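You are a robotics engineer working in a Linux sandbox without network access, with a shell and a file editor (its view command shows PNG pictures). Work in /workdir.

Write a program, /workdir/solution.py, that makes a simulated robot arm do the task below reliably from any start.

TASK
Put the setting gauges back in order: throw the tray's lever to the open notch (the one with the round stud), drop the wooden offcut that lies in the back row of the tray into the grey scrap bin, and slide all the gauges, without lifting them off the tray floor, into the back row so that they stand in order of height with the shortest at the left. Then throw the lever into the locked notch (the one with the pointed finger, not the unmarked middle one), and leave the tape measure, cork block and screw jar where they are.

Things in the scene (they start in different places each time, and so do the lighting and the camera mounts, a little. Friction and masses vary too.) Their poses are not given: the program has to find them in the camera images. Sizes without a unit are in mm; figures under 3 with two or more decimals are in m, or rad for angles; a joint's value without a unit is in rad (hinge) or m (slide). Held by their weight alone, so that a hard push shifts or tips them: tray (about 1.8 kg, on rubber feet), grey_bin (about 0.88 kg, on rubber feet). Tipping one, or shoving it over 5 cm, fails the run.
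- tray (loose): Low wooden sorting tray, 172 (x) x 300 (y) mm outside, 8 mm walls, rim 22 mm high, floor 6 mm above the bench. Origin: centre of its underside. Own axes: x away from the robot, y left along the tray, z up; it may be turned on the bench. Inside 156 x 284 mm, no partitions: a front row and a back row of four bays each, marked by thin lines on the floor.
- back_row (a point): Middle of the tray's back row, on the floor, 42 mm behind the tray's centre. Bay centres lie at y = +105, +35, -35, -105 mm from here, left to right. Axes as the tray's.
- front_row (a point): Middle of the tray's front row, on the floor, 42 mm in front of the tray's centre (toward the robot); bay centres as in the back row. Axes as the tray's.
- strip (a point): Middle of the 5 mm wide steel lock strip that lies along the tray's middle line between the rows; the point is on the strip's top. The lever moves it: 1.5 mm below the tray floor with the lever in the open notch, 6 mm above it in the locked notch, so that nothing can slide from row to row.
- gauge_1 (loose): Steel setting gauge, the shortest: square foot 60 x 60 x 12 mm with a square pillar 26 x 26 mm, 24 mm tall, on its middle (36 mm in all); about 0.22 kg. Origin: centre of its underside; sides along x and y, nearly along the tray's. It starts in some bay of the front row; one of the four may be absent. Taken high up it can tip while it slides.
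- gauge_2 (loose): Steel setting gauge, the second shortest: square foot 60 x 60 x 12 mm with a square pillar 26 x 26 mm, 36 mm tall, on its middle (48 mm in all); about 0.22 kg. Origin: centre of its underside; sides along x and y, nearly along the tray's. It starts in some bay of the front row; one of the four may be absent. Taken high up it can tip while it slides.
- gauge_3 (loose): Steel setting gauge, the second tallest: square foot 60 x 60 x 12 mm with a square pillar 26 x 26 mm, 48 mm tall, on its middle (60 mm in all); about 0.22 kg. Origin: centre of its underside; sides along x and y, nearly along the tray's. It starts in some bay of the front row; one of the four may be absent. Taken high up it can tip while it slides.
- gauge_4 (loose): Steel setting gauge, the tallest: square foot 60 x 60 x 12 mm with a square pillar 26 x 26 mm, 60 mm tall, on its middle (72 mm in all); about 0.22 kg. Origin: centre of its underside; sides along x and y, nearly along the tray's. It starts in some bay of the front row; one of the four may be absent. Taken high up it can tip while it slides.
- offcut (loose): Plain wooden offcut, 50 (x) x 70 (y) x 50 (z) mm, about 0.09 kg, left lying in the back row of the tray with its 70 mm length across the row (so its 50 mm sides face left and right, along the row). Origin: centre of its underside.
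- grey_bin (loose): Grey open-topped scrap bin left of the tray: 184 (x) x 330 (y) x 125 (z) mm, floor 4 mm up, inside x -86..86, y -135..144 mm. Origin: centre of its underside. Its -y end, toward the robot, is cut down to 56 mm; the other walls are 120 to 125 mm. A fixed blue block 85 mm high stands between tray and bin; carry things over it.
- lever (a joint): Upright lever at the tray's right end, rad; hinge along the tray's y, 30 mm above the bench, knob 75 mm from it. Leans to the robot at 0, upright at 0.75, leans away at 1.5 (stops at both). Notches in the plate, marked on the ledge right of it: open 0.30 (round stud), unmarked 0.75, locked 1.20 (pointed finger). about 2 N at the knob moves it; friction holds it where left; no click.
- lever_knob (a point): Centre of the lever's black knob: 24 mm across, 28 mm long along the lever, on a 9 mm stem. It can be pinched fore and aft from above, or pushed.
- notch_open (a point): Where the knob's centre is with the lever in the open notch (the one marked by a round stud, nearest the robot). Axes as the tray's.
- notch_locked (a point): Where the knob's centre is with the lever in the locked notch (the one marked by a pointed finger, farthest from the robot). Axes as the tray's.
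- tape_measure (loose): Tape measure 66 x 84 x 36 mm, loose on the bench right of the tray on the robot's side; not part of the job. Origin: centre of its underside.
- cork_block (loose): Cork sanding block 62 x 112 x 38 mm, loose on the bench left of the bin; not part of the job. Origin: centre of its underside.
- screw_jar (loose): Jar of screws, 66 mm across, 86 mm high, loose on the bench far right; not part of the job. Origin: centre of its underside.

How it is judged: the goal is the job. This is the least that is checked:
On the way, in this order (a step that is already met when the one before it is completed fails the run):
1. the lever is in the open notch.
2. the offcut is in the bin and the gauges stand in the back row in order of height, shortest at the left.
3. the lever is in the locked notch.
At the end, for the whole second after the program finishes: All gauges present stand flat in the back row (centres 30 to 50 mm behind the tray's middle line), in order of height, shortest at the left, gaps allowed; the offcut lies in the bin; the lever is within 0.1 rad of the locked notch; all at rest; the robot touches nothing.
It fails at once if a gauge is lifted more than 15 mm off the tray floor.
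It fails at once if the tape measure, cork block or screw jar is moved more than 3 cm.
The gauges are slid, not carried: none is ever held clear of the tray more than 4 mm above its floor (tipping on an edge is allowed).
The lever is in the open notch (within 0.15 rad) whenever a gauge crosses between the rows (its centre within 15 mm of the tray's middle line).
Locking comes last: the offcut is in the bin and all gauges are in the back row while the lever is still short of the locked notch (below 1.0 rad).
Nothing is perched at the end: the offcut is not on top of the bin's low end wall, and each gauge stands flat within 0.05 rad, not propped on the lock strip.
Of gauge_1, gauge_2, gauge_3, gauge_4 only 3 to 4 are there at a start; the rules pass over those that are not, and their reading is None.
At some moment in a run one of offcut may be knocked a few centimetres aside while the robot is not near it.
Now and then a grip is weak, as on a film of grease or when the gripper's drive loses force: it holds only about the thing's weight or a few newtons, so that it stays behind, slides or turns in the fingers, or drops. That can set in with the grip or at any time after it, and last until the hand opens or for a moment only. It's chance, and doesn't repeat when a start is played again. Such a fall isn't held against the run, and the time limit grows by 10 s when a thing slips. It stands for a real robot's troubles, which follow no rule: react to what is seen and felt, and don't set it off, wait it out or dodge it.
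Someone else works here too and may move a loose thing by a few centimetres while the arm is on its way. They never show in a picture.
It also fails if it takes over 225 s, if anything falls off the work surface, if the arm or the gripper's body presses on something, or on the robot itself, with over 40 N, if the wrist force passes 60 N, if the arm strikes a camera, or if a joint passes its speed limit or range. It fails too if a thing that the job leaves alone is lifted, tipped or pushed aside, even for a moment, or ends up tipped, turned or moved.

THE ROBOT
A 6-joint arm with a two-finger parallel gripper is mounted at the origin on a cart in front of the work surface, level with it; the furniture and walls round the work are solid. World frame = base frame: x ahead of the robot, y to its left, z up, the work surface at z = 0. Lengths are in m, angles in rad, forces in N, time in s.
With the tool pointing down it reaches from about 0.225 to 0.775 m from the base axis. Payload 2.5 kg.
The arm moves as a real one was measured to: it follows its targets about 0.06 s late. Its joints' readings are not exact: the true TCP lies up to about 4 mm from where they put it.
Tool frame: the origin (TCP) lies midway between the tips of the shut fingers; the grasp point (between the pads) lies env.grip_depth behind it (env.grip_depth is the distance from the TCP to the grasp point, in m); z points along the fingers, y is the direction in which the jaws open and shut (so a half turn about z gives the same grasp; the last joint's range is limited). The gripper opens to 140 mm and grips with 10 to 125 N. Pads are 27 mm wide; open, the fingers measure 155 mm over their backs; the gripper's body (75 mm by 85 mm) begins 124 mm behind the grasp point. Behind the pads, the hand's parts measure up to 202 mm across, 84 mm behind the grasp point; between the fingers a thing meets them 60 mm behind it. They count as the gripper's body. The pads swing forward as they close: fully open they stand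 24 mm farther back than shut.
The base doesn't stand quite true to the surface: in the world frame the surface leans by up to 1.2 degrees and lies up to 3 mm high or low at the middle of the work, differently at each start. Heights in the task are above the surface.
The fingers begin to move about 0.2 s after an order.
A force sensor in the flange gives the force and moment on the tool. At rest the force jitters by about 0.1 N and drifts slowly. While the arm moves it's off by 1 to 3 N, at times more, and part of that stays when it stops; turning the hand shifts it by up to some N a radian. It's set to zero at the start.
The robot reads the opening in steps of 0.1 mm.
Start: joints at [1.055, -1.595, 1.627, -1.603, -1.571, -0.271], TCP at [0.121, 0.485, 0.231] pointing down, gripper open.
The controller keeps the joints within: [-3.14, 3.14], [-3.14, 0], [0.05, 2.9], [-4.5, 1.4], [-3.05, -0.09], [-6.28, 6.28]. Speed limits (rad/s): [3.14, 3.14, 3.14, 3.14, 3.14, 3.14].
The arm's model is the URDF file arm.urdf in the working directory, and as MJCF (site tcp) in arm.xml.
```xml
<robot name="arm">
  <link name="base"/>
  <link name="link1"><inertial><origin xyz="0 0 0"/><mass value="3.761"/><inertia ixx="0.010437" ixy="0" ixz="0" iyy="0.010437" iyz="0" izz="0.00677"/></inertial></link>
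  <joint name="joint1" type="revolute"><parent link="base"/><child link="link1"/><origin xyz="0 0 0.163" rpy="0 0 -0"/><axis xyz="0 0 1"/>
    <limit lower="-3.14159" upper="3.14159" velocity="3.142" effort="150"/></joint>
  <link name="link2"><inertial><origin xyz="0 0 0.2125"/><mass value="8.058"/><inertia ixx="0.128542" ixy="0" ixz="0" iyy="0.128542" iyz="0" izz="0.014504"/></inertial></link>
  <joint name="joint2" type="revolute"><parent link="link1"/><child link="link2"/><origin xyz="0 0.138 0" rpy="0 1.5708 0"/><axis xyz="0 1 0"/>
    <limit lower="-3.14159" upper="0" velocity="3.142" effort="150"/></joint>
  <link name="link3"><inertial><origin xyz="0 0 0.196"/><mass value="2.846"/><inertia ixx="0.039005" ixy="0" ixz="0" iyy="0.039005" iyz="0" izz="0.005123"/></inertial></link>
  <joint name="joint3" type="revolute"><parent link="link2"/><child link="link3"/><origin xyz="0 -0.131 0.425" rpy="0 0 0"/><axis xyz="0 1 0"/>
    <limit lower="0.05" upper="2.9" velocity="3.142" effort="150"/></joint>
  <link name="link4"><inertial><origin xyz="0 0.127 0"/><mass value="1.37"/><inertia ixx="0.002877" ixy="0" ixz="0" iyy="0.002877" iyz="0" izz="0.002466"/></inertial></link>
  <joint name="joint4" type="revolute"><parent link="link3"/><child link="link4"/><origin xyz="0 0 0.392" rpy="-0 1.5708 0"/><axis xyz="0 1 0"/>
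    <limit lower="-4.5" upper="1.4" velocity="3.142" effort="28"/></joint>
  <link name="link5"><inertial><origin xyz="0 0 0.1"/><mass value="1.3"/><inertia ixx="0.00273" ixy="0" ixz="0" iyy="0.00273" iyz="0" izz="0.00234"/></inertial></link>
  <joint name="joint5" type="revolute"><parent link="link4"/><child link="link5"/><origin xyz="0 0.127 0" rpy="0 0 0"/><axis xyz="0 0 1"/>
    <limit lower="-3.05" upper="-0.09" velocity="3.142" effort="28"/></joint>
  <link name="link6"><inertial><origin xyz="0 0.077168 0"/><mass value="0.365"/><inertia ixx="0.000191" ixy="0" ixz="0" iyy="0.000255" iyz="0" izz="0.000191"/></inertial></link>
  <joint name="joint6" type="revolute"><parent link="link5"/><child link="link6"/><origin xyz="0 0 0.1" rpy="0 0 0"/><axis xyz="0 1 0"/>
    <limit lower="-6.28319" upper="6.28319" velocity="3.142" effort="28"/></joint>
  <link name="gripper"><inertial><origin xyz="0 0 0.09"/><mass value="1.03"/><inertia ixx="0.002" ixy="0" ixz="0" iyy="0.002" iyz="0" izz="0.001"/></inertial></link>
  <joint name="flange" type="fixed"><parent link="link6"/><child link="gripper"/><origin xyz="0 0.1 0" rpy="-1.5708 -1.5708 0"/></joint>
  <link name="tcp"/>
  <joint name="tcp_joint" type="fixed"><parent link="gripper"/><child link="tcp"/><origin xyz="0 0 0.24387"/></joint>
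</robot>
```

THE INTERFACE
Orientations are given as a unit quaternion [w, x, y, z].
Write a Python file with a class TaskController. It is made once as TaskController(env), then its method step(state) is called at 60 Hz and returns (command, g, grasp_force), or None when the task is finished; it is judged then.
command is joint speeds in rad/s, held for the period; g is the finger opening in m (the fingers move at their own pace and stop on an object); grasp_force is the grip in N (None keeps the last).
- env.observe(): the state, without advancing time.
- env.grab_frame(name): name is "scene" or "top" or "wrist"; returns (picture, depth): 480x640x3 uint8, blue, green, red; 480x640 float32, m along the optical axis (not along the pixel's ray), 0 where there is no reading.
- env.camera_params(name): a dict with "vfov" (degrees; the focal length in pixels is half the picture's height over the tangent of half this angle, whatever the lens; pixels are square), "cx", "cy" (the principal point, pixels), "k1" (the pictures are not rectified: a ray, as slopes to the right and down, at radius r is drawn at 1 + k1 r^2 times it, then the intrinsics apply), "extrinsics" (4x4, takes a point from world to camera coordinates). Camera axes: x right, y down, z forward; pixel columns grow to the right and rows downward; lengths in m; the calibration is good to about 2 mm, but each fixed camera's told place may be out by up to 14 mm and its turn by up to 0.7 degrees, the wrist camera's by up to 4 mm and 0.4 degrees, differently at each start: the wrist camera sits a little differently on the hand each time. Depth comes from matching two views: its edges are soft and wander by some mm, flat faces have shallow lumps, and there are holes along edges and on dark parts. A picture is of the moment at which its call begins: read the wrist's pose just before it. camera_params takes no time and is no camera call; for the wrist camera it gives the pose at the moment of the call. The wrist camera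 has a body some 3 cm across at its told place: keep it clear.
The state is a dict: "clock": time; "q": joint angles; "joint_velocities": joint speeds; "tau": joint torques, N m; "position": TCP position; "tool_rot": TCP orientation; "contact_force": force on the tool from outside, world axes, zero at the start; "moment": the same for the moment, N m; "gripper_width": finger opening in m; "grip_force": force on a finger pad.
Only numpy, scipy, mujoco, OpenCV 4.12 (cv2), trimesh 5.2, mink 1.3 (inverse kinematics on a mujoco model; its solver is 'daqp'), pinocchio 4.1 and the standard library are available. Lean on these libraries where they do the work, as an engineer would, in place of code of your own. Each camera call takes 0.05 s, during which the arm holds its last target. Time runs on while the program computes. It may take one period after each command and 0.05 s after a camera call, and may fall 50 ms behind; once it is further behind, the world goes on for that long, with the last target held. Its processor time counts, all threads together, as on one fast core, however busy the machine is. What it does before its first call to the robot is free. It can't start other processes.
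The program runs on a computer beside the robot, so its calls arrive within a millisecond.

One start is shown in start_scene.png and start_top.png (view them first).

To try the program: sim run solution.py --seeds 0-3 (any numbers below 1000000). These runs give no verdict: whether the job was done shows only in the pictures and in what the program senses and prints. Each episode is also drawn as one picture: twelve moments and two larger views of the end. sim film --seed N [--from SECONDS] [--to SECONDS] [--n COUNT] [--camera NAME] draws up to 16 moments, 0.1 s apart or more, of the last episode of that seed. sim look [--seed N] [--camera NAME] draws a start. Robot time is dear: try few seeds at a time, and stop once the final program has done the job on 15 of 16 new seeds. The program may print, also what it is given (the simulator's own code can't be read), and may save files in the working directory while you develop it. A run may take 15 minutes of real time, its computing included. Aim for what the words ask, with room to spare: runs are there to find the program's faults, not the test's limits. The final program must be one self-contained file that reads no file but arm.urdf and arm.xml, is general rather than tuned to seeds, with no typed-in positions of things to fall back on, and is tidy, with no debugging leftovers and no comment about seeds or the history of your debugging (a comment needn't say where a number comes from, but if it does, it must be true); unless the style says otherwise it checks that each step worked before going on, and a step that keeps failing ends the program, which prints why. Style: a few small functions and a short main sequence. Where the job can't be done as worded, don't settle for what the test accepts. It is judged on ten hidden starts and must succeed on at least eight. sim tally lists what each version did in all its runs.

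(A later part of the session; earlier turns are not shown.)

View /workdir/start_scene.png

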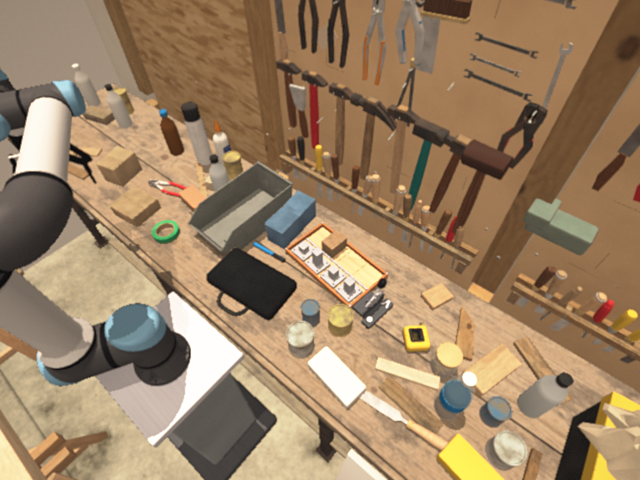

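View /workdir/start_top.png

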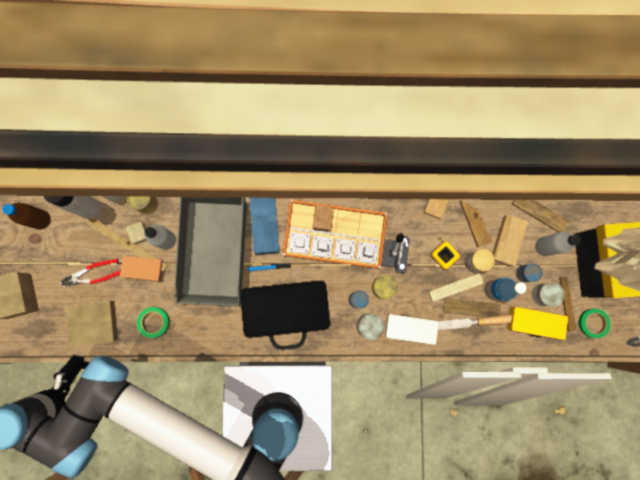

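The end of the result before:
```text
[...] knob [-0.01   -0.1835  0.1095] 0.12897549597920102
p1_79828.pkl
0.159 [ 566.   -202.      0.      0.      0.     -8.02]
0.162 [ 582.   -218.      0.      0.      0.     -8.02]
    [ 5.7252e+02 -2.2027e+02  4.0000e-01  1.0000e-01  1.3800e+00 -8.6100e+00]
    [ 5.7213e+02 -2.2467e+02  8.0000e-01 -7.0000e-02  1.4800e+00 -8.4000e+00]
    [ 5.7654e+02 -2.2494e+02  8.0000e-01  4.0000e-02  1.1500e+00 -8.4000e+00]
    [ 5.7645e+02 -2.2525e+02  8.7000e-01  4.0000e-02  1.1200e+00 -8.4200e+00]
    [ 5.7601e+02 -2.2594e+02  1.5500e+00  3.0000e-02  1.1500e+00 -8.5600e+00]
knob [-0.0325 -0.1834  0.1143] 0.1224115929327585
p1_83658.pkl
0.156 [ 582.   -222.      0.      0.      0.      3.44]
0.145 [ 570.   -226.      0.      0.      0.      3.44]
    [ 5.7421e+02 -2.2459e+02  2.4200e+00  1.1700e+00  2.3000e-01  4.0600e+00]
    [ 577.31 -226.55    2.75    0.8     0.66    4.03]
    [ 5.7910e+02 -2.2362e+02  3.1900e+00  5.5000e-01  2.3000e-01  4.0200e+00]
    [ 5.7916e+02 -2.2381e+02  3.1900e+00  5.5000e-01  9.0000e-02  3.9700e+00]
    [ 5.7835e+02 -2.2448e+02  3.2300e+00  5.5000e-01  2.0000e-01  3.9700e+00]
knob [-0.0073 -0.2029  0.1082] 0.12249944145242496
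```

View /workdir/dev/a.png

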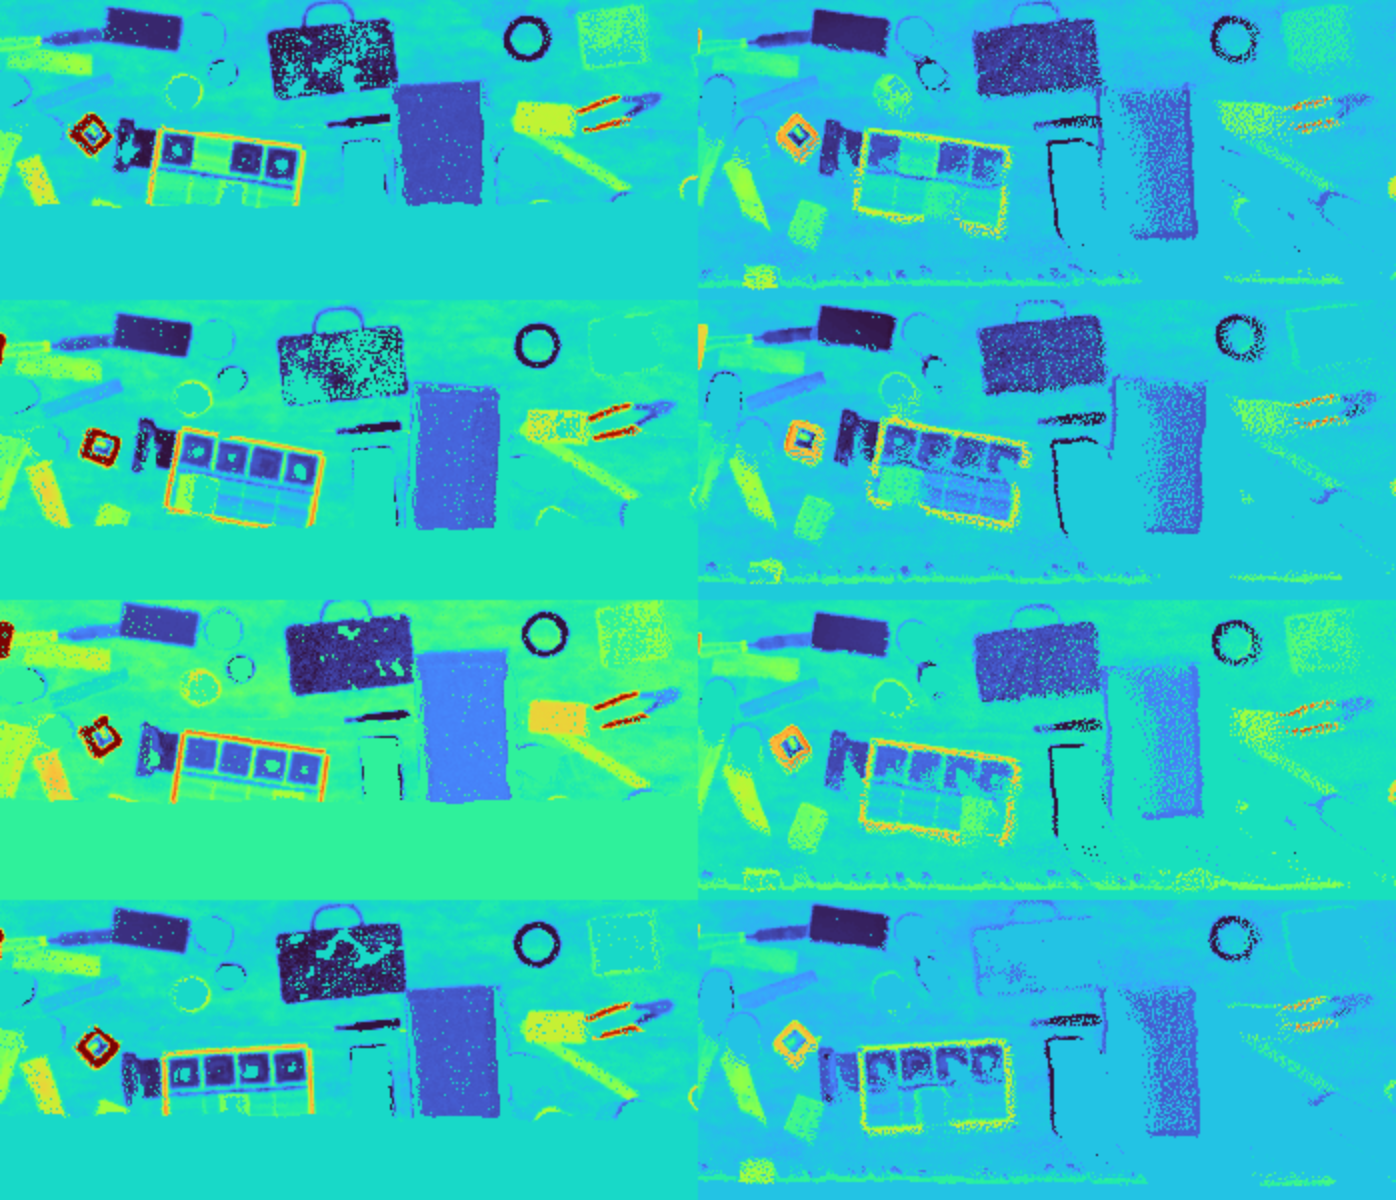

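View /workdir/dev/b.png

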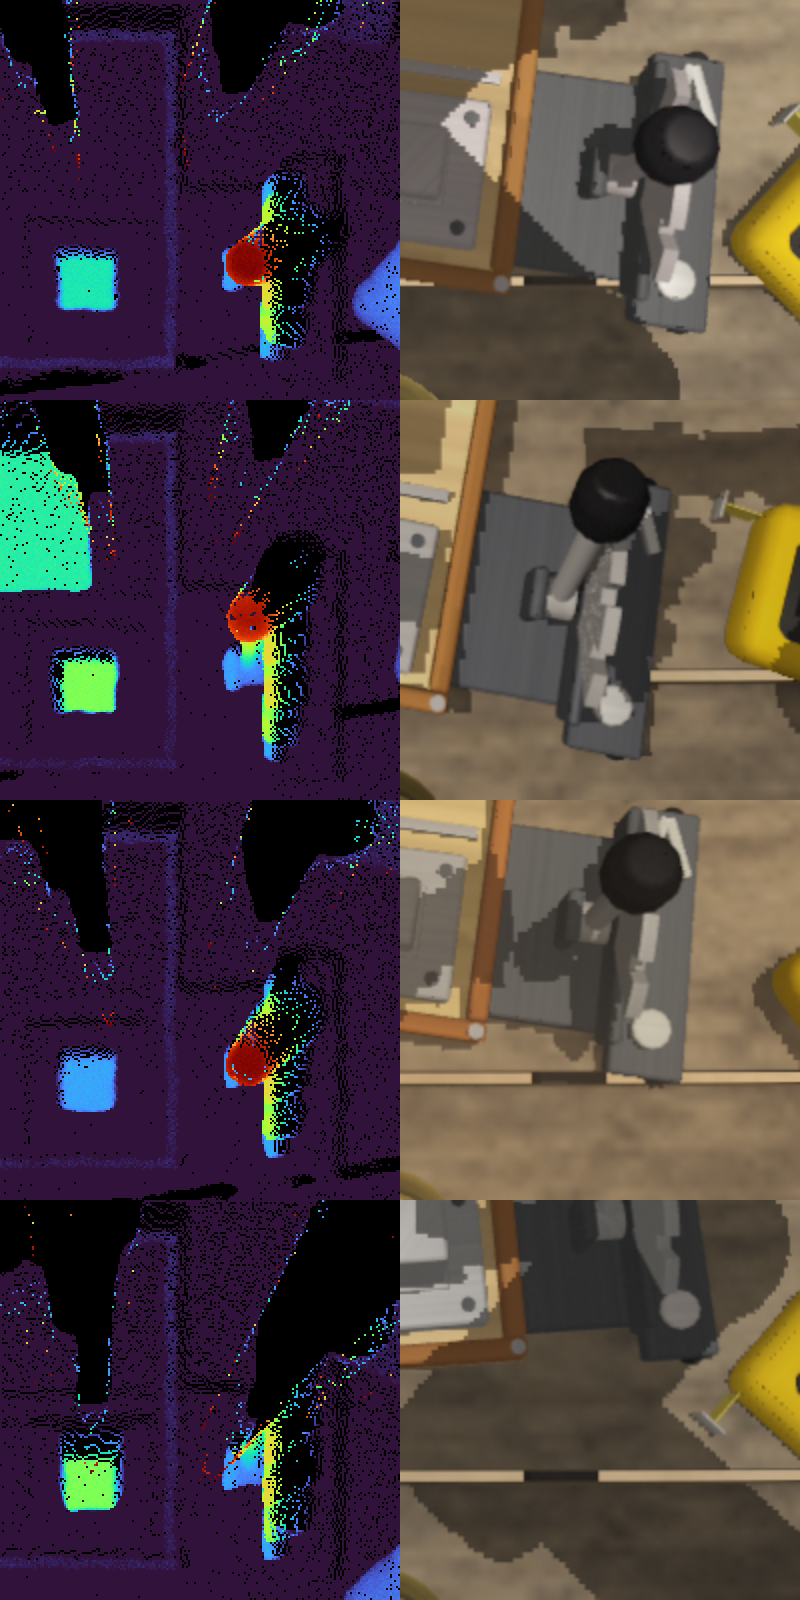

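```bash
cd /workdir; cat > solution.py <<'E'
"""Open the tray's lever, bin the offcut, slide the gauges into order, lock the lever.

Poses are 4x4 matrices in the world frame. Everything that takes robot time is a generator
that yields one set of joint speeds per control period.
"""
import heapq
from collections import namedtuple

import cv2
import mink
import mujoco
import numpy as np
from scipy.optimize import least_squares, linear_sum_assignment
from scipy.spatial.transform import Rotation

cv2.setNumThreads(1)
DT = 1 / 60
TRIES = 5

# Tray, in its own frame.
FLOOR_Z, RIM_Z = 0.006, 0.022
RIM = (0.082, 0.146)                    # half-sizes of the rim's centre line
ROW_X = (-0.040, 0.040)                 # gauge centres: midway between lock strip and wall
BAY_Y = (0.105, 0.035, -0.035, -0.105)
BAYS = [(row, bay) for row in range(2) for bay in range(4)]
HINGE = np.array([-0.033, -0.183, 0.030])   # x and y measured with the wrist camera
LEVER_ARM, UPRIGHT, OPEN, LOCKED = 0.075, 0.75, 0.30, 1.20

GAUGE_HEIGHTS = np.array([0.036, 0.048, 0.060, 0.072])
FOOT_HEIGHT, PILLAR = 0.012, 0.026
OFFCUT_SIDES = np.array([0.050, 0.070])
BIN_INSIDE = (0.086, 0.140)             # half-sizes

# Hand. It works with its camera on the robot's side, clear of the wall behind the bench.
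WORK_YAW = np.pi
NARROW = 0.046                          # opening that fits between neighbouring pillars
TRAVEL_Z, CARRY_Z = 0.16, 0.19          # fingertip heights above the bench
FAST, SLOW = 0.35, 0.07                 # mean speeds, m/s
BUMP, PRESS = 12.0, 3.0                 # N: an unplanned contact; downward load while sliding

View = namedtuple("View", "points valid colour")
Face = namedtuple("Face", "centre axes size warmth")


class Failure(Exception):
    """A step could not be done; the message says why."""


# ---------------------------------------------------------------- geometry

def pose(position=(0, 0, 0), rotvec=(0, 0, 0)):
    matrix = np.eye(4)
    matrix[:3, :3] = Rotation.from_rotvec(rotvec).as_matrix()
    matrix[:3, 3] = position
    return matrix


def planar(x, y, yaw):
    return pose((x, y, 0), (0, 0, yaw))


def hand_pose(frame, position, yaw=WORK_YAW):
    """The hand pointing down in `frame`, its fingertips at `position`."""
    return frame @ pose(position, (0, 0, yaw)) @ pose(rotvec=(np.pi, 0, 0))


def to_world(frame, points):
    return np.asarray(points) @ frame[:3, :3].T + frame[:3, 3]


def to_local(frame, points):
    return (np.asarray(points) - frame[:3, 3]) @ frame[:3, :3]


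def difference(start, end):
    """Shift and rotation vector, in world axes, that take one pose to another."""
    return end[:3, 3] - start[:3, 3], Rotation.from_matrix(end[:3, :3] @ start[:3, :3].T).as_rotvec()


def outside(points, half):
    """Signed distance of points from the outline of a centred rectangle; negative inside."""
    return np.maximum(abs(points[..., 0]) - half[0], abs(points[..., 1]) - half[1])


def bay_centre(bay):
    return np.array([ROW_X[bay[0]], BAY_Y[bay[1]]])


def knob_centre(angle):
    return HINGE + LEVER_ARM * np.array([np.sin(angle - UPRIGHT), 0, np.cos(angle - UPRIGHT)])


# ---------------------------------------------------------------- perception

def unproject(picture, depth, camera):
    """A camera frame as a View: one world point per pixel."""
    focal = depth.shape[0] / 2 / np.tan(np.radians(camera["vfov"]) / 2)
    rows, columns = np.indices(depth.shape, np.float32)
    drawn = np.dstack([columns - camera["cx"], rows - camera["cy"]]) / focal
    rays = drawn
    for _ in range(3):
        rays = drawn / (1 + camera["k1"] * (rays ** 2).sum(2, keepdims=True))
    depth = np.where(depth > 0, depth, cv2.medianBlur(depth, 5))
    points = np.dstack([rays * depth[..., None], depth])
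    return View(to_local(camera["extrinsics"], points), depth > 0, picture)


def warmth(colour):
    """How orange a colour is, whatever its brightness."""
    blue, red = colour[..., 0].astype(float), colour[..., 2].astype(float)
    return (red - blue) / (red + blue + 20)


def match_outline(points, values, template, yaws):
    """The flat pose within the arm's reach at which `template` best matches the points' values."""
    cell, corner, shape = 0.004, np.array([0.1, -0.8]), (180, 400)
    index = np.floor((points[:, :2] - corner) / cell).astype(int)
    keep = ((index >= 0) & (index < shape)).all(1)
    flat = np.ravel_multi_index(index[keep].T, shape)
    count = np.bincount(flat, minlength=np.prod(shape))
    total = np.bincount(flat, values[keep], np.prod(shape))
    plan = (total / np.maximum(count, 1)).reshape(shape).astype(np.float32)
    grid = np.moveaxis(np.mgrid[-50:51, -50:51], 0, -1) * cell
    results = []
    for yaw in yaws:
        high, low = template(grid @ planar(0, 0, yaw)[:2, :2])
        kernel = (high / high.sum() - low / low.sum()).astype(np.float32)
        score = cv2.filter2D(plan, -1, kernel, borderType=cv2.BORDER_CONSTANT)
        best = np.array(np.unravel_index(score.argmax(), shape))
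        results.append((score.max(), planar(*(corner + (best + 0.5) * cell), yaw)))
    return max(results, key=lambda result: result[0])


def spot_tray(view):
    """Match score and rough pose of the tray, from its orange rim."""
    def rim(grid):
        distance = abs(outside(grid, RIM))
        return distance < 0.005, (distance > 0.008) & (distance < 0.020)

    low = view.valid & (abs(view.points[..., 2] - RIM_Z / 2) < 0.04)
    values = warmth(view.colour[low])
    return match_outline(view.points[low], values - np.median(values), rim, np.arange(-0.6, 0.61, 0.05))


def level_on_floor(tray, points):
    """Tilt and raise a tray pose so that its floor lies on the lowest surface inside the rim."""
    inside = to_local(tray, points)
    inside = inside[outside(inside, RIM) < -0.008]
    if len(inside) < 1000:
        raise Failure("the tray's floor is not in view")
    design = np.c_[inside[:, :2], np.ones(len(inside))]
    keep = abs(inside[:, 2] - np.percentile(inside[:, 2], 20)) < 0.005
    for tolerance in (0.003, 0.002, 0.0015, 0.0015):
        plane = np.linalg.lstsq(design[keep], inside[keep, 2], rcond=None)[0]
        keep = abs(design @ plane - inside[:, 2]) < tolerance
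    return tray @ pose((0, 0, plane[2] - FLOOR_Z), (plane[1], -plane[0], 0))


def find_tray(view):
    """The tray's full pose from a close view: floor plane, then the top of the rim."""
    _, tray = spot_tray(view)
    points = view.points[view.valid]
    points = points[(outside(to_local(tray, points), RIM) < 0.03) & (points[:, 2] < 0.05)]
    for band in (0.012, 0.007, 0.006):
        tray = level_on_floor(tray, points)
        near = to_local(tray, points)
        rim = near[(abs(outside(near, RIM)) < band) & (abs(near[:, 2] - RIM_Z) < 0.0022)]
        if len(rim) < 1000:
            raise Failure("the tray's rim is not in view")
        fit = least_squares(lambda shift: outside(to_local(planar(*shift), rim), RIM),
                            np.zeros(3), loss="soft_l1", f_scale=0.003)
        tray = tray @ planar(*fit.x)
    return tray


def find_bin(view):
    """The bin's flat pose: raised walls round an empty floor."""
    def walls(grid):
        distance = outside(grid, BIN_INSIDE)
        return (distance > -0.004) & (distance < 0.010), distance < -0.015

    points = view.points[view.valid & (abs(view.points[..., 2] - 0.06) < 0.085)]
    score, frame = match_outline(points, np.where(points[:, 2] > 0.035, 1.0, -1.0), walls,
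                                 np.arange(-0.6, 0.61, 0.05) - np.pi / 2)
    if score < 0.7:
        raise Failure("the bin is not in view")
    return frame


def flat_faces(view, frame):
    """The small flat faces that look upward and stand above the tray's rim, in `frame`."""
    points = to_local(frame, view.points).astype(np.float32)
    smooth = cv2.GaussianBlur(points, (0, 0), 1.5)
    normals = np.cross(np.gradient(smooth, axis=0), np.gradient(smooth, axis=1))
    normals /= np.linalg.norm(normals, axis=2, keepdims=True) + 1e-12
    even = np.linalg.norm(cv2.blur(normals, (7, 7)), axis=2) > 0.975
    raised = (points[..., 2] > RIM_Z + 0.008) & (points[..., 2] < TRAVEL_Z - 0.01)
    cores = view.valid & even & raised & (normals[..., 2] > 0.6)
    cores = cv2.morphologyEx(cores.astype(np.uint8), cv2.MORPH_OPEN, np.ones((5, 5), np.uint8))
    _, labels, stats, _ = cv2.connectedComponentsWithStats(cores)
    faces = []
    for label in np.flatnonzero((stats[:, 4] > 120) & (stats[:, 4] < 15000)):
        core = labels == label
        middle = points[core].mean(0)
        axes = np.linalg.svd(points[core] - middle, full_matrices=False)[2]
        around = cv2.dilate(core.astype(np.uint8), np.ones((19, 19), np.uint8)).astype(bool)
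        flat = (points[around & view.valid] - middle) @ axes.T
        flat = flat[abs(flat[:, 2]) < 0.003, :2]
        if len(flat) < 200:
            continue
        _, size, degrees = cv2.minAreaRect(flat)
        edges = planar(0, 0, np.radians(degrees))[:2, :2].T @ axes[:2]
        normal = axes[2] * np.sign(axes[2, 2])
        faces.append(Face(middle + flat.mean(0) @ axes[:2], np.vstack([edges, normal]),
                          np.array(size), np.median(warmth(view.colour[core]))))
    return faces


def find_gauges(view, tray):
    """{rank by height: (x, y) in the tray} from the tops of the pillars."""
    gauges = {}
    for face in flat_faces(view, tray):
        misfit = abs(face.centre[2] - FLOOR_Z - GAUGE_HEIGHTS)
        if outside(face.centre, RIM) < -0.02 and misfit.min() < 0.005 and abs(face.size - PILLAR).max() < 0.008:
            gauges[int(misfit.argmin())] = face.centre[:2]
    return gauges


def find_offcut(view, tray, scrap_bin):
    """The offcut's uppermost face, in the tray's frame, anywhere from tray to bin; or None."""
    route = to_local(tray, scrap_bin[:3, 3])[:2]
    found = []
    for face in flat_faces(view, tray):
        along = np.clip(face.centre[:2] @ route / (route @ route), 0, 1)
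        on_route = np.linalg.norm(face.centre[:2] - along * route) < 0.15
        short, long = np.sort(face.size)
        fits = abs(short - OFFCUT_SIDES[0]) < 0.008 and abs(long - OFFCUT_SIDES).min() < 0.009
        if on_route and fits and face.warmth > 0.12:
            found.append(face)
    return max(found, key=lambda face: face.axes[2, 2], default=None)


def find_lever(view, tray):
    """The lever's angle, from the points on its knob."""
    points = to_local(tray, view.points[view.valid & (view.colour.max(2) < 90)])
    reach = np.linalg.norm((points - HINGE)[:, ::2], axis=1)
    points = points[(abs(points[:, 1] - HINGE[1]) < 0.014) & (abs(reach - LEVER_ARM - 0.006) < 0.012)
                    & (points[:, 2] > 0.07)]
    angles = np.arange(-0.05, 1.55, 0.005)
    misfit = np.array([np.linalg.norm(points - knob_centre(angle), axis=1) - 0.013 for angle in angles])
    votes = np.exp(-(misfit / 0.002) ** 2).sum(1)
    if votes.max() < 100:
        raise Failure("the lever's knob is not in view")
    return angles[votes.argmax()]


def pillar_lag(view, tray, rank, expected):
    """How far, across the rows, the held pillar's top is from where it should be."""
    points = to_local(tray, view.points[view.valid]) - [*expected, FLOOR_Z + GAUGE_HEIGHTS[rank]]
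    top = points[(abs(points) < (0.035, 0.007, 0.003)).all(1)]
    return abs(np.median(top[:, 0])) if len(top) > 100 else np.inf


def camera_correction(hands, trays):
    """The small pose, in the tool's frame, that makes two sightings of the tray agree."""
    def correction(values):
        return pose((*values[:2], 0), (*values[2:], 0))

    def disagreement(values):
        shift, turn = difference(*(hand @ correction(values) @ np.linalg.inv(hand) @ tray
                                   for hand, tray in zip(hands, trays)))
        return np.r_[shift, 0.1 * turn]

    return correction(least_squares(disagreement, np.zeros(4)).x)


# ---------------------------------------------------------------- planning

def routes(start, blocked):
    """{bay: corners on the way to it} for all bays a gauge can slide to, with the fewest legs."""
    found, queue = {start: []}, [start]
    for here in queue:
        for step in ((1, 0), (-1, 0), (0, 1), (0, -1)):
            bay = here
            while (bay := (bay[0] + step[0], bay[1] + step[1])) in BAYS and bay not in blocked:
                if bay not in found:
                    found[bay] = found[here] + [bay]
                    queue.append(bay)
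    del found[start]
    return found


def plan_slides(layout):
    """Cheapest list of (gauge index, corners) that sorts a layout: the bays, shortest gauge first."""
    queue, seen = [(0, layout, [])], set()
    while queue:
        cost, layout, slides = heapq.heappop(queue)
        if all(row == 1 for row, _ in layout) and list(layout) == sorted(layout):
            return slides
        if layout in seen:
            continue
        seen.add(layout)
        for index, start in enumerate(layout):
            for bay, corners in routes(start, layout).items():
                after = layout[:index] + (bay,) + layout[index + 1:]
                if after not in seen:
                    heapq.heappush(queue, (cost + 4 + len(corners), after, slides + [(index, corners)]))
    raise Failure("the gauges cannot be sorted by sliding")


def next_slide(gauges):
    """(rank, corners) of the next slide, or None once sorted. A stray gauge is centred first."""
    ranks = sorted(gauges)
    offsets = np.array([[gauges[rank] - bay_centre(bay) for bay in BAYS] for rank in ranks])
    _, chosen = linear_sum_assignment((offsets ** 2).sum(2))
    layout = tuple(BAYS[i] for i in chosen)
    for index, bay in enumerate(layout):
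        tolerance = (0.0045 if bay[0] else 0.008, 0.006)
        if (abs(offsets[index, chosen[index]]) > tolerance).any():
            return ranks[index], [bay]
    slides = plan_slides(layout)
    return (ranks[slides[0][0]], slides[0][1]) if slides else None


def offcut_grasp(face, view, tray):
    """(position, yaw, opening) in the tray's frame: the level grip with most room for the hand."""
    points = to_local(tray, view.points[view.valid])
    points = points[points[:, 2] < TRAVEL_Z - 0.02]
    position = face.centre - 0.025 * face.axes[2]
    position[2] = max(position[2], face.centre[2] - 0.022)
    options = []
    for edge, width in zip(face.axes[:2], face.size):
        yaw = np.pi / 2 + np.arctan2(edge[1], edge[0]) % np.pi
        opening = width + 0.024
        x, y, z = to_local(pose(position, (0, 0, yaw)), points).T
        reach = opening / 2 + np.interp(z, (0.035, 0.045, 0.07), (0.010, 0.022, 0.040))
        in_the_way = (abs(x) < 0.017) & (z > -0.002) & (abs(y) > width / 2 + 0.006) & (abs(y) < reach)
        cost = in_the_way.sum() / 100 + 10 * abs(edge[2]) + abs(yaw - WORK_YAW)
        options.append((cost, position, yaw, opening))
    return min(options, key=lambda option: option[0])[1:]


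# ---------------------------------------------------------------- arm, hand and cameras

class Robot:
    def __init__(self, env):
        self.env = env
        self.model = mink.Configuration(mujoco.MjModel.from_xml_path("arm.xml"))
        self.task = mink.FrameTask("tcp", "site", position_cost=1, orientation_cost=1)
        self.state = env.observe()
        self.model.update(self.state["q"])
        self.opening, self.force = NARROW, 20.0
        self.correction = np.eye(4)

    @property
    def hand(self):
        """The commanded pose of the hand."""
        return self.model.get_transform_frame_to_world("tcp", "site").as_matrix()

    def track(self, target):
        """Joint speeds that bring the commanded pose to `target` within one period."""
        self.task.set_target(mink.SE3.from_matrix(target))
        speeds = mink.solve_ik(self.model, [self.task], DT, "daqp", damping=1e-8)
        speeds /= max(1, abs(speeds).max() / 2.5)
        self.model.integrate_inplace(speeds, DT)
        return speeds

    def wait(self, seconds):
        for _ in range(round(seconds / DT)):
            yield np.zeros(6)

    def line(self, goal, speed):
        """One pose per period on a smooth straight move to `goal`."""
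        start = self.hand
        shift, turn = difference(start, goal)
        length = np.linalg.norm(shift)
        seconds = max(length / speed, np.sqrt(length / 0.25), np.linalg.norm(turn) / 1.2, 0.25)
        for share in ease(seconds):
            yield pose(start[:3, 3] + share * shift, share * turn) @ pose(-start[:3, 3]) @ start

    def follow(self, targets, limit):
        """Track the poses; if the force changes by more than `limit`, back off and return False."""
        rest, passed = self.state["contact_force"], [self.hand]
        for target in targets:
            if np.linalg.norm(self.state["contact_force"] - rest) > limit:
                print("unexpected contact: backing off")
                for earlier in passed[:-20:-2]:
                    yield self.track(earlier)
                return False
            passed.append(target)
            yield self.track(target)
        return True

    def reach(self, goal, speed=SLOW):
        """A move near things; returns whether it got there without bumping into one."""
        return (yield from self.follow(self.line(goal, speed), BUMP))

    def move(self, goal, speed=FAST):
        """A move through free space."""
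        if not (yield from self.follow(self.line(goal, speed), 2.5 * BUMP)):
            raise Failure("the hand met something in what should be free space")

    def rise(self, height, speed=FAST / 2):
        goal = self.hand
        goal[2, 3] = max(goal[2, 3], height)
        yield from self.move(goal, speed)

    def jaws(self, opening, force=20.0):
        """Move the fingers, wait until they stand still and return the opening."""
        self.opening, self.force = opening, force
        yield from self.wait(0.3)
        for _ in range(20):
            before = self.state["gripper_width"]
            yield from self.wait(0.1)
            if abs(self.state["gripper_width"] - before) < 0.0003:
                break
        return self.state["gripper_width"]

    def look(self, name="wrist"):
        yield from self.wait(0.25)
        camera = dict(self.env.camera_params(name))
        if name == "wrist":
            camera["extrinsics"] = camera["extrinsics"] @ self.hand @ np.linalg.inv(self.hand @ self.correction)
        view = unproject(*self.env.grab_frame(name), camera)
        yield from self.wait(DT)
        return view


def ease(seconds):
    """Progress from 0 to 1, one value per period, starting and ending at rest."""
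    time = np.linspace(0, 1, int(seconds / DT) + 1)[1:]
    return time * time * (3 - 2 * time)


# ---------------------------------------------------------------- the job

class TaskController:
    def __init__(self, env):
        self.robot = Robot(env)
        self.tray = self.bin = None
        self.ranks = set()
        self.script = self.job()

    def step(self, state):
        self.robot.state = state
        try:
            return next(self.script), self.robot.opening, self.robot.force
        except StopIteration:
            print("done: offcut binned, gauges in order, lever locked")
        except Failure as reason:
            print(f"stopped: {reason}")
        return None

    def job(self):
        yield from self.survey()
        yield from self.calibrate()
        yield from self.throw_lever(OPEN)
        yield from self.bin_offcut()
        yield from self.sort_gauges()
        yield from self.throw_lever(LOCKED)
        if next_slide((yield from self.look_at_gauges())):
            raise Failure("the gauges were out of place after locking")

    def at(self, position, yaw=WORK_YAW):
        return hand_pose(self.tray, position, yaw)

    def survey(self):
        """Rough places of tray and bin from the fixed cameras."""
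        top = yield from self.robot.look("top")
        scene = yield from self.robot.look("scene")
        score, self.tray = max(spot_tray(top), spot_tray(scene), key=lambda result: result[0])
        if score < 0.06:
            raise Failure("neither fixed camera sees the tray")
        self.bin = find_bin(top)

    def look_at_tray(self, x=0.055, y=-0.025, yaw=WORK_YAW):
        """Look down from over the tray and update its pose; look again if it was not where expected."""
        self.robot.opening = NARROW
        for _ in range(TRIES):
            yield from self.robot.move(self.at((x, y, TRAVEL_Z), yaw))
            view = yield from self.robot.look()
            expected, self.tray = self.tray, find_tray(view)
            if np.linalg.norm(difference(expected, self.tray)[0]) < 0.012:
                return view
        raise Failure("the tray is in a different place at every look")

    def calibrate(self):
        """Find how the wrist camera sits on the hand, from two looks half a turn apart."""
        for _ in range(TRIES):
            hands, trays = [], []
            for x, y, yaw in ((-0.055, 0.025, 0), (0.055, -0.025, WORK_YAW)):
                yield from self.robot.move(self.at((-0.03, 0, CARRY_Z), WORK_YAW / 2))
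                yield from self.look_at_tray(x, y, yaw)
                hands.append(self.robot.hand)
                trays.append(self.tray)
            if np.linalg.norm(difference(*trays)[0]) < 0.014:
                self.robot.correction = camera_correction(hands, trays)
                return
        raise Failure("the two looks at the tray keep disagreeing")

    def throw_lever(self, notch):
        for tries_left in range(TRIES, -1, -1):
            view = yield from self.look_at_tray(y=HINGE[1])
            angle = find_lever(view, self.tray)
            print(f"lever at {angle:.2f} rad, wanted {notch:.2f}")
            if abs(angle - notch) < 0.045:
                return
            if tries_left:
                yield from self.swing_knob(angle, notch)
        raise Failure("the lever does not stay in its notch")

    def swing_knob(self, start, end):
        """Pinch the knob fore and aft and take it along its arc."""
        def pinch(angle, above=0.0):
            return self.at(knob_centre(angle) + (0, 0.003, above - 0.005), WORK_YAW / 2)

        robot = self.robot
        yield from robot.move(pinch(start, 0.04))
        if (yield from robot.reach(pinch(start))) and (yield from robot.jaws(0, 10.0)) > 0.018:
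            arc = start + (end - start) * ease(0.6 + 1.5 * abs(end - start))
            yield from robot.follow(map(pinch, arc), 1.5 * BUMP)
            yield from robot.wait(0.15)
        yield from robot.jaws(NARROW)
        yield from robot.rise(TRAVEL_Z)

    def bin_offcut(self):
        view = yield from self.look_at_tray()
        offcut = find_offcut(view, self.tray, self.bin)
        for tries_left in range(TRIES, -1, -1):
            if offcut is None:
                view, offcut = yield from self.search_offcut()
            x, y, z = to_local(self.bin, to_world(self.tray, offcut.centre))
            if outside(np.array([x, y]), BIN_INSIDE) < -0.015 and z < 0.095:
                print("offcut lies in the bin")
                return
            if tries_left and (yield from self.pick_offcut(offcut, view)):
                yield from self.drop_in_bin()
            offcut = None
        raise Failure("the offcut keeps getting away")

    def search_offcut(self):
        """Look along the way from bin to tray, nearest place first, until the offcut is seen."""
        robot = self.robot
        robot.opening = NARROW
        over_tray, over_bin = np.array([0.055, -0.025]), to_local(self.tray, self.bin[:3, 3])[:2] + (0.06, -0.025)
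        here = to_local(self.tray, robot.hand[:3, 3])[:2]
        places = sorted(np.linspace(over_tray, over_bin, 4), key=lambda place: np.linalg.norm(place - here))
        for height in (CARRY_Z, CARRY_Z + 0.1):
            for place in places:
                yield from robot.move(self.at((*place, height)))
                view = yield from robot.look()
                offcut = find_offcut(view, self.tray, self.bin)
                if offcut is not None:
                    return view, offcut
        raise Failure("the offcut is nowhere between tray and bin")

    def pick_offcut(self, offcut, view):
        """Grip the offcut and lift it; returns whether it came along."""
        robot = self.robot
        position, yaw, opening = offcut_grasp(offcut, view, self.tray)
        robot.opening = opening
        yield from robot.move(self.at((*position[:2], TRAVEL_Z), yaw))
        yield from robot.move(self.at(position + (0, 0, 0.06), yaw))
        if (yield from robot.reach(self.at(position, yaw))):
            yield from robot.jaws(0, 40.0)
        else:
            yield from robot.rise(CARRY_Z)
            return False
        yield from robot.rise(CARRY_Z)
        return self.holds_offcut()

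    def holds_offcut(self):
        held = self.robot.state["gripper_width"] > OFFCUT_SIDES[0] - 0.008
        if not held:
            print("the offcut is not in the hand")
        return held

    def drop_in_bin(self):
        """Carry the offcut over the bin, find the bin afresh and let go just above its floor."""
        robot = self.robot
        yield from robot.move(hand_pose(self.bin, (0, 0, CARRY_Z), WORK_YAW + np.pi / 2))
        if not self.holds_offcut():
            return
        self.bin = find_bin((yield from robot.look()))
        yield from robot.move(hand_pose(self.bin, (0, 0, CARRY_Z), WORK_YAW + np.pi / 2))
        yield from robot.reach(hand_pose(self.bin, (0, 0, 0.07), WORK_YAW + np.pi / 2), 1.5 * SLOW)
        yield from robot.jaws(max(robot.state["gripper_width"] + 0.02, NARROW))
        yield from robot.rise(CARRY_Z)

    def look_at_gauges(self):
        """The gauges' places; every gauge seen so far must be among them."""
        for x in (0.055, 0.065, 0.03):
            view = yield from self.look_at_tray(x)
            gauges = find_gauges(view, self.tray)
            self.ranks |= set(gauges)
            if len(gauges) >= 3 and set(gauges) == self.ranks:
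                return gauges
        raise Failure("not all gauges can be seen standing in the tray")

    def sort_gauges(self):
        """Look, plan and make one slide at a time, so that any slip is put right by the next plan."""
        setbacks = 0
        for _ in range(20):
            gauges = yield from self.look_at_gauges()
            slide = next_slide(gauges)
            if slide is None:
                print("gauges stand in order in the back row")
                return
            rank, corners = slide
            print(f"gauge {rank + 1}: slide through (row, bay) {corners}")
            setbacks += not (yield from self.slide_gauge(rank, gauges[rank], corners))
            if setbacks > TRIES:
                break
        raise Failure("the gauges do not go where they are slid")

    def slide_gauge(self, rank, place, corners):
        """Grip a pillar low down and slide it from corner to corner; returns whether it followed."""
        robot = self.robot
        grip_z = FLOOR_Z + FOOT_HEIGHT + 0.009
        yield from robot.move(self.at((*place, FLOOR_Z + GAUGE_HEIGHTS[-1] + 0.025)))
        going = yield from robot.reach(self.at((*place, grip_z)))
        if going:
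            yield from robot.wait(0.2)
            unloaded = robot.state["contact_force"][2]
            going = abs((yield from robot.jaws(0, 20.0)) - PILLAR) < 0.004
        for corner in map(bay_centre, corners):
            if going:
                path = robot.line(self.at((*corner, grip_z)), SLOW)
                going = yield from robot.follow(self.pressed_down(path, grip_z, unloaded), BUMP)
            if going:
                going = pillar_lag((yield from robot.look()), self.tray, rank, corner) < 0.005
        if not going:
            print(f"gauge {rank + 1} did not follow: letting go to look again")
        yield from robot.jaws(NARROW)
        yield from robot.rise(FLOOR_Z + GAUGE_HEIGHTS[-1] + 0.035)
        return going

    def pressed_down(self, path, grip_z, unloaded):
        """The path with its height trimmed so that the gauge keeps bearing lightly on the floor."""
        height = to_local(self.tray, self.robot.hand[:3, 3])[2]
        for target in path:
            load = self.robot.state["contact_force"][2] - unloaded
            height = np.clip(height + 0.0005 * (load - PRESS) * DT, grip_z - 0.002, grip_z + 0.001)
            yield self.at((*to_local(self.tray, target[:3, 3])[:2], height))
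E
cat > dev/off.py <<'E'
import sys; sys.path.insert(0,'/workdir')
from solution import *
import pickle,glob,time
np.set_printoptions(suppress=True,precision=4,linewidth=160)
for f in sorted(glob.glob('/workdir/dev/p1_*')):
    D=pickle.load(open(f,'rb'));V=[unproject(*d[0],d[1]) for d in D];print(f)
    import solution; mo=solution.match_outline
    def m2(*a):
        r=mo(*a);print('   score %.2f'%r[0],r[1][:2,3],round(np.arctan2(r[1][1,0],r[1][0,0]),2));return r
    solution.match_outline=m2
    b=find_bin(V[0]);find_bin(V[7]); spot_tray(V[0]);spot_tray(V[1])
    for v in V[4:6]:
        t=time.time();T=find_tray(v);t1=time.time();F=flat_faces(v,T);print(t1-t,time.time()-t1)
        for x in F: print('  ',x.centre,x.size,x.axes[2],round(x.warmth,2))
    T=find_tray(V[6])
    try: print('lever',find_lever(V[6],T))
    except Failure as e: print(e)
    solution.match_outline=mo
import itertools,collections
print(collections.Counter(len(plan_slides(tuple((0,b) for b in p))) for p in itertools.permutations(range(4))))
t=time.time();print(plan_slides(((0,3),(0,2),(0,1),(0,0))),time.time()-t)
E
python dev/off.py
```

```text
/workdir/dev/p1_100727.pkl
   score 1.36 [0.514 0.182] -1.52
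   score 1.24 [0.53  0.214] -1.52
   score 0.14 [ 0.558 -0.246] -0.15
   score 0.13 [ 0.558 -0.23 ] -0.15
   score 0.20 [ 0.558 -0.234] -0.15
0.4183971881866455 0.14325523376464844
   [-0.1334 -0.1012  0.0644] [0.0556 0.0162] [-0.0512 -0.0189  0.9985] 0.26
   [-0.0235  0.2632  0.0869] [0.1865 0.058 ] [-0.003   0.0066  1.    ] -0.14
   [-0.0418 -0.1036  0.054 ] [0.025  0.0258] [ 0.0104 -0.0375  0.9992] 0.04
   [-0.0439  0.0343  0.0418] [0.025  0.0247] [ 0.0219 -0.0079  0.9997] 0.04
   [-0.0432  0.1034  0.0657] [0.0242 0.0249] [-0.0141  0.0069  0.9999] 0.04
   [0.0394 0.0165 0.0561] [0.0714 0.0503] [-0.0014 -0.001   1.    ] 0.23
   [ 0.1696 -0.0575  0.1437] [0.0357 0.0128] [-0.0062  0.0129  0.9999] 0.24
   [0.1594 0.0081 0.1437] [0.0375 0.0134] [-0.0157 -0.0044  0.9999] 0.22
   [0.1211 0.2801 0.1437] [0.0133 0.0384] [0.052  0.0273 0.9983] 0.25
   [0.1324 0.1985 0.1439] [0.0316 0.0155] [0.0886 0.0233 0.9958] 0.24
   score 0.19 [ 0.558 -0.234] -0.15
0.3956928253173828 0.08786797523498535
   [-0.0417 -0.1027  0.0538] [0.0262 0.0247] [ 0.0024 -0.0102  0.9999] 0.04
   [-0.0137  0.2515  0.0869] [0.0311 0.1851] [-0.0124  0.0223  0.9997] -0.13
   [-0.044   0.0344  0.0417] [0.0259 0.0251] [-0.01   -0.0103  0.9999] 0.04
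   [-0.0429  0.1036  0.0658] [0.0254 0.0253] [-0.0059  0.0018  1.    ] 0.04
   [0.0238 0.0101 0.056 ] [0.0529 0.0499] [-0.0015 -0.0078  1.    ] 0.24
   score 0.18 [ 0.558 -0.234] -0.15
lever 0.7849999999999996
/workdir/dev/p1_77428.pkl
   score 1.52 [0.522 0.214] -1.62
   score 1.19 [0.534 0.202] -1.62
   score 0.19 [ 0.562 -0.21 ] -0.2
   score 0.15 [ 0.546 -0.202] -0.2
   score 0.21 [ 0.554 -0.214] -0.2
0.3054213523864746 0.08696460723876953
   [-0.1228 -0.1262  0.0638] [0.0193 0.0526] [-0.0273 -0.0169  0.9995] 0.28
   [-0.043  -0.1039  0.0658] [0.0258 0.0264] [-0.0129 -0.004   0.9999] 0.05
   [-0.0218  0.2444  0.087 ] [0.0595 0.1866] [-0.0077  0.0047  1.    ] -0.17
   [-0.0418 -0.0339  0.0535] [0.0252 0.0252] [-0.0008 -0.0098  1.    ] 0.05
   [-0.0427  0.0349  0.0415] [0.0252 0.0245] [ 0.0303 -0.0364  0.9989] 0.04
   [-0.0434  0.1045  0.0776] [0.0261 0.0272] [-0.0209  0.0276  0.9994] 0.04
   [ 0.0385 -0.0788  0.056 ] [0.0718 0.0503] [-0.002  -0.0062  1.    ] 0.26
   [ 0.1707 -0.016   0.1444] [0.0152 0.1565] [ 0.0009 -0.0008  1.    ] 0.24
   [0.1198 0.2643 0.1448] [0.0094 0.0441] [0.273  0.0458 0.9609] 0.26
   score 0.20 [ 0.554 -0.214] -0.2
0.3084549903869629 0.07402825355529785
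   [-0.0435 -0.104   0.0658] [0.0254 0.0266] [-0.0118 -0.0339  0.9994] 0.05
   [-0.0118  0.2332  0.0871] [0.0324 0.187 ] [-0.0157  0.0209  0.9997] -0.16
   [-0.0413 -0.034   0.0536] [0.0264 0.0259] [ 0.0021 -0.0105  0.9999] 0.04
   [-0.043   0.0351  0.0416] [0.0248 0.0241] [-0.001  -0.0063  1.    ] 0.04
   [-0.0442  0.1045  0.0777] [0.0253 0.0283] [0.0082 0.0077 0.9999] 0.04
   [ 0.038  -0.0781  0.0559] [0.0722 0.0517] [-0.0045  0.0011  1.    ] 0.26
   score 0.19 [ 0.554 -0.214] -0.2
lever 1.0949999999999993
/workdir/dev/p1_79828.pkl
   score 1.40 [0.458 0.23 ] -1.52
   score 1.41 [0.494 0.202] -1.52
   score 0.16 [ 0.566 -0.202] -0.15
   score 0.16 [ 0.582 -0.218] -0.15
   score 0.19 [ 0.578 -0.226] -0.15
0.3908228874206543 0.11896491050720215
   [-0.1498 -0.1185  0.0636] [0.0544 0.0189] [-0.0429  0.0055  0.9991] 0.3
   [-0.1856  0.0709  0.0363] [0.0283 0.0158] [0.7277 0.0123 0.6857] 0.16
   [-0.0426 -0.1034  0.0415] [0.0265 0.0255] [-0.0249 -0.0235  0.9994] 0.07
   [-0.0421 -0.0344  0.0535] [0.0249 0.025 ] [-0.0058 -0.0033  1.    ] 0.08
   [-0.043   0.0355  0.0775] [0.0255 0.0265] [-0.0189 -0.0104  0.9998] 0.09
   [-0.043   0.1033  0.0655] [0.0261 0.0256] [-0.0032  0.0087  1.    ] 0.09
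   [0.0391 0.0765 0.056 ] [0.0716 0.0485] [-0.0048  0.0011  1.    ] 0.29
   [ 0.1453 -0.0234  0.1441] [0.0112 0.1573] [0.0252 0.0035 0.9997] 0.27
   [0.1035 0.2656 0.1441] [0.0114 0.0503] [0.1136 0.0152 0.9934] 0.29
   [0.1148 0.1813 0.1441] [0.0315 0.0155] [0.0503 0.03   0.9983] 0.29
   score 0.19 [ 0.578 -0.226] -0.15
0.3613865375518799 0.07461738586425781
   [-0.1442 -0.112   0.0651] [0.0119 0.0274] [-0.4267 -0.156   0.8909] 0.31
   [-0.0324  0.2386  0.0865] [0.035  0.1872] [-0.0151  0.0154  0.9998] -0.11
   [-0.0425 -0.1035  0.0415] [0.0256 0.0253] [-0.005  -0.0236  0.9997] 0.06
   [-0.0428 -0.0337  0.0535] [0.0247 0.0246] [ 0.0174 -0.0006  0.9998] 0.07
   [-0.0427  0.0358  0.0775] [0.0247 0.0269] [-0.0128  0.0179  0.9998] 0.09
   [-0.0433  0.1033  0.0655] [0.0252 0.025 ] [0.0026 0.0179 0.9998] 0.09
   [0.0321 0.0796 0.0559] [0.0688 0.0497] [-0.0058 -0.0004  1.    ] 0.28
   score 0.16 [ 0.578 -0.226] -0.15
lever 0.7799999999999996
/workdir/dev/p1_83658.pkl
   score 1.43 [0.526 0.214] -1.52
   score 1.30 [0.522 0.206] -1.52
   score 0.15 [ 0.582 -0.222] 0.05
   score 0.14 [ 0.57  -0.226] 0.05
   score 0.19 [ 0.582 -0.226] 0.05
0.3545498847961426 0.12775635719299316
   [-0.1733 -0.081   0.0635] [0.019  0.0516] [-0.0543 -0.0017  0.9985] 0.27
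   [0.0121 0.252  0.0872] [0.1889 0.0572] [-0.006  0.002  1.   ] -0.15
   [-0.0417  0.1051  0.0534] [0.0271 0.0257] [-0.0009  0.0078  1.    ] 0.02
   [-0.0438 -0.0346  0.0414] [0.0257 0.0268] [-0.0016 -0.0615  0.9981] 0.02
   [-0.0437  0.0351  0.0777] [0.025  0.0255] [-0.0109  0.0015  0.9999] 0.02
   [-0.0423 -0.1046  0.0656] [0.0265 0.0242] [-0.0206 -0.028   0.9994] 0.03
   [ 0.0388 -0.0076  0.056 ] [0.0517 0.0716] [-0.0039 -0.0051  1.    ] 0.24
   [ 0.1317 -0.0925  0.1443] [0.0487 0.0087] [ 0.1334 -0.0088  0.991 ] 0.23
   [ 0.1365 -0.0205  0.1446] [0.0679 0.0075] [ 0.3957 -0.0211  0.9181] 0.21
   [0.1391 0.0235 0.1446] [0.0394 0.007 ] [ 0.3862 -0.0258  0.922 ] 0.23
   score 0.17 [ 0.582 -0.222] 0.05
0.41364288330078125 0.09797263145446777
   [0.0192 0.2391 0.0872] [0.1864 0.0299] [-0.0105  0.0289  0.9995] -0.15
   [-0.042   0.1048  0.0537] [0.0254 0.0263] [-0.0334 -0.0037  0.9994] 0.02
   [-0.044  -0.0338  0.0416] [0.0255 0.0265] [ 0.0109 -0.0025  0.9999] 0.02
   [-0.0434  0.0354  0.0777] [0.0261 0.0258] [ 0.0133 -0.008   0.9999] 0.02
   [-0.0424 -0.1044  0.0656] [0.0273 0.026 ] [-0.0107 -0.0056  0.9999] 0.02
   [ 0.0177 -0.0163  0.056 ] [0.0287 0.0358] [0.0019 0.0206 0.9998] 0.23
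   score 0.18 [ 0.578 -0.222] 0.05
the lever's knob is not in view
Counter({4: 24})
[(0, [(1, 3), (1, 0)]), (1, [(1, 2), (1, 1)]), (2, [(0, 2), (1, 2)]), (3, [(0, 3), (1, 3)])] 0.1280219554901123
```

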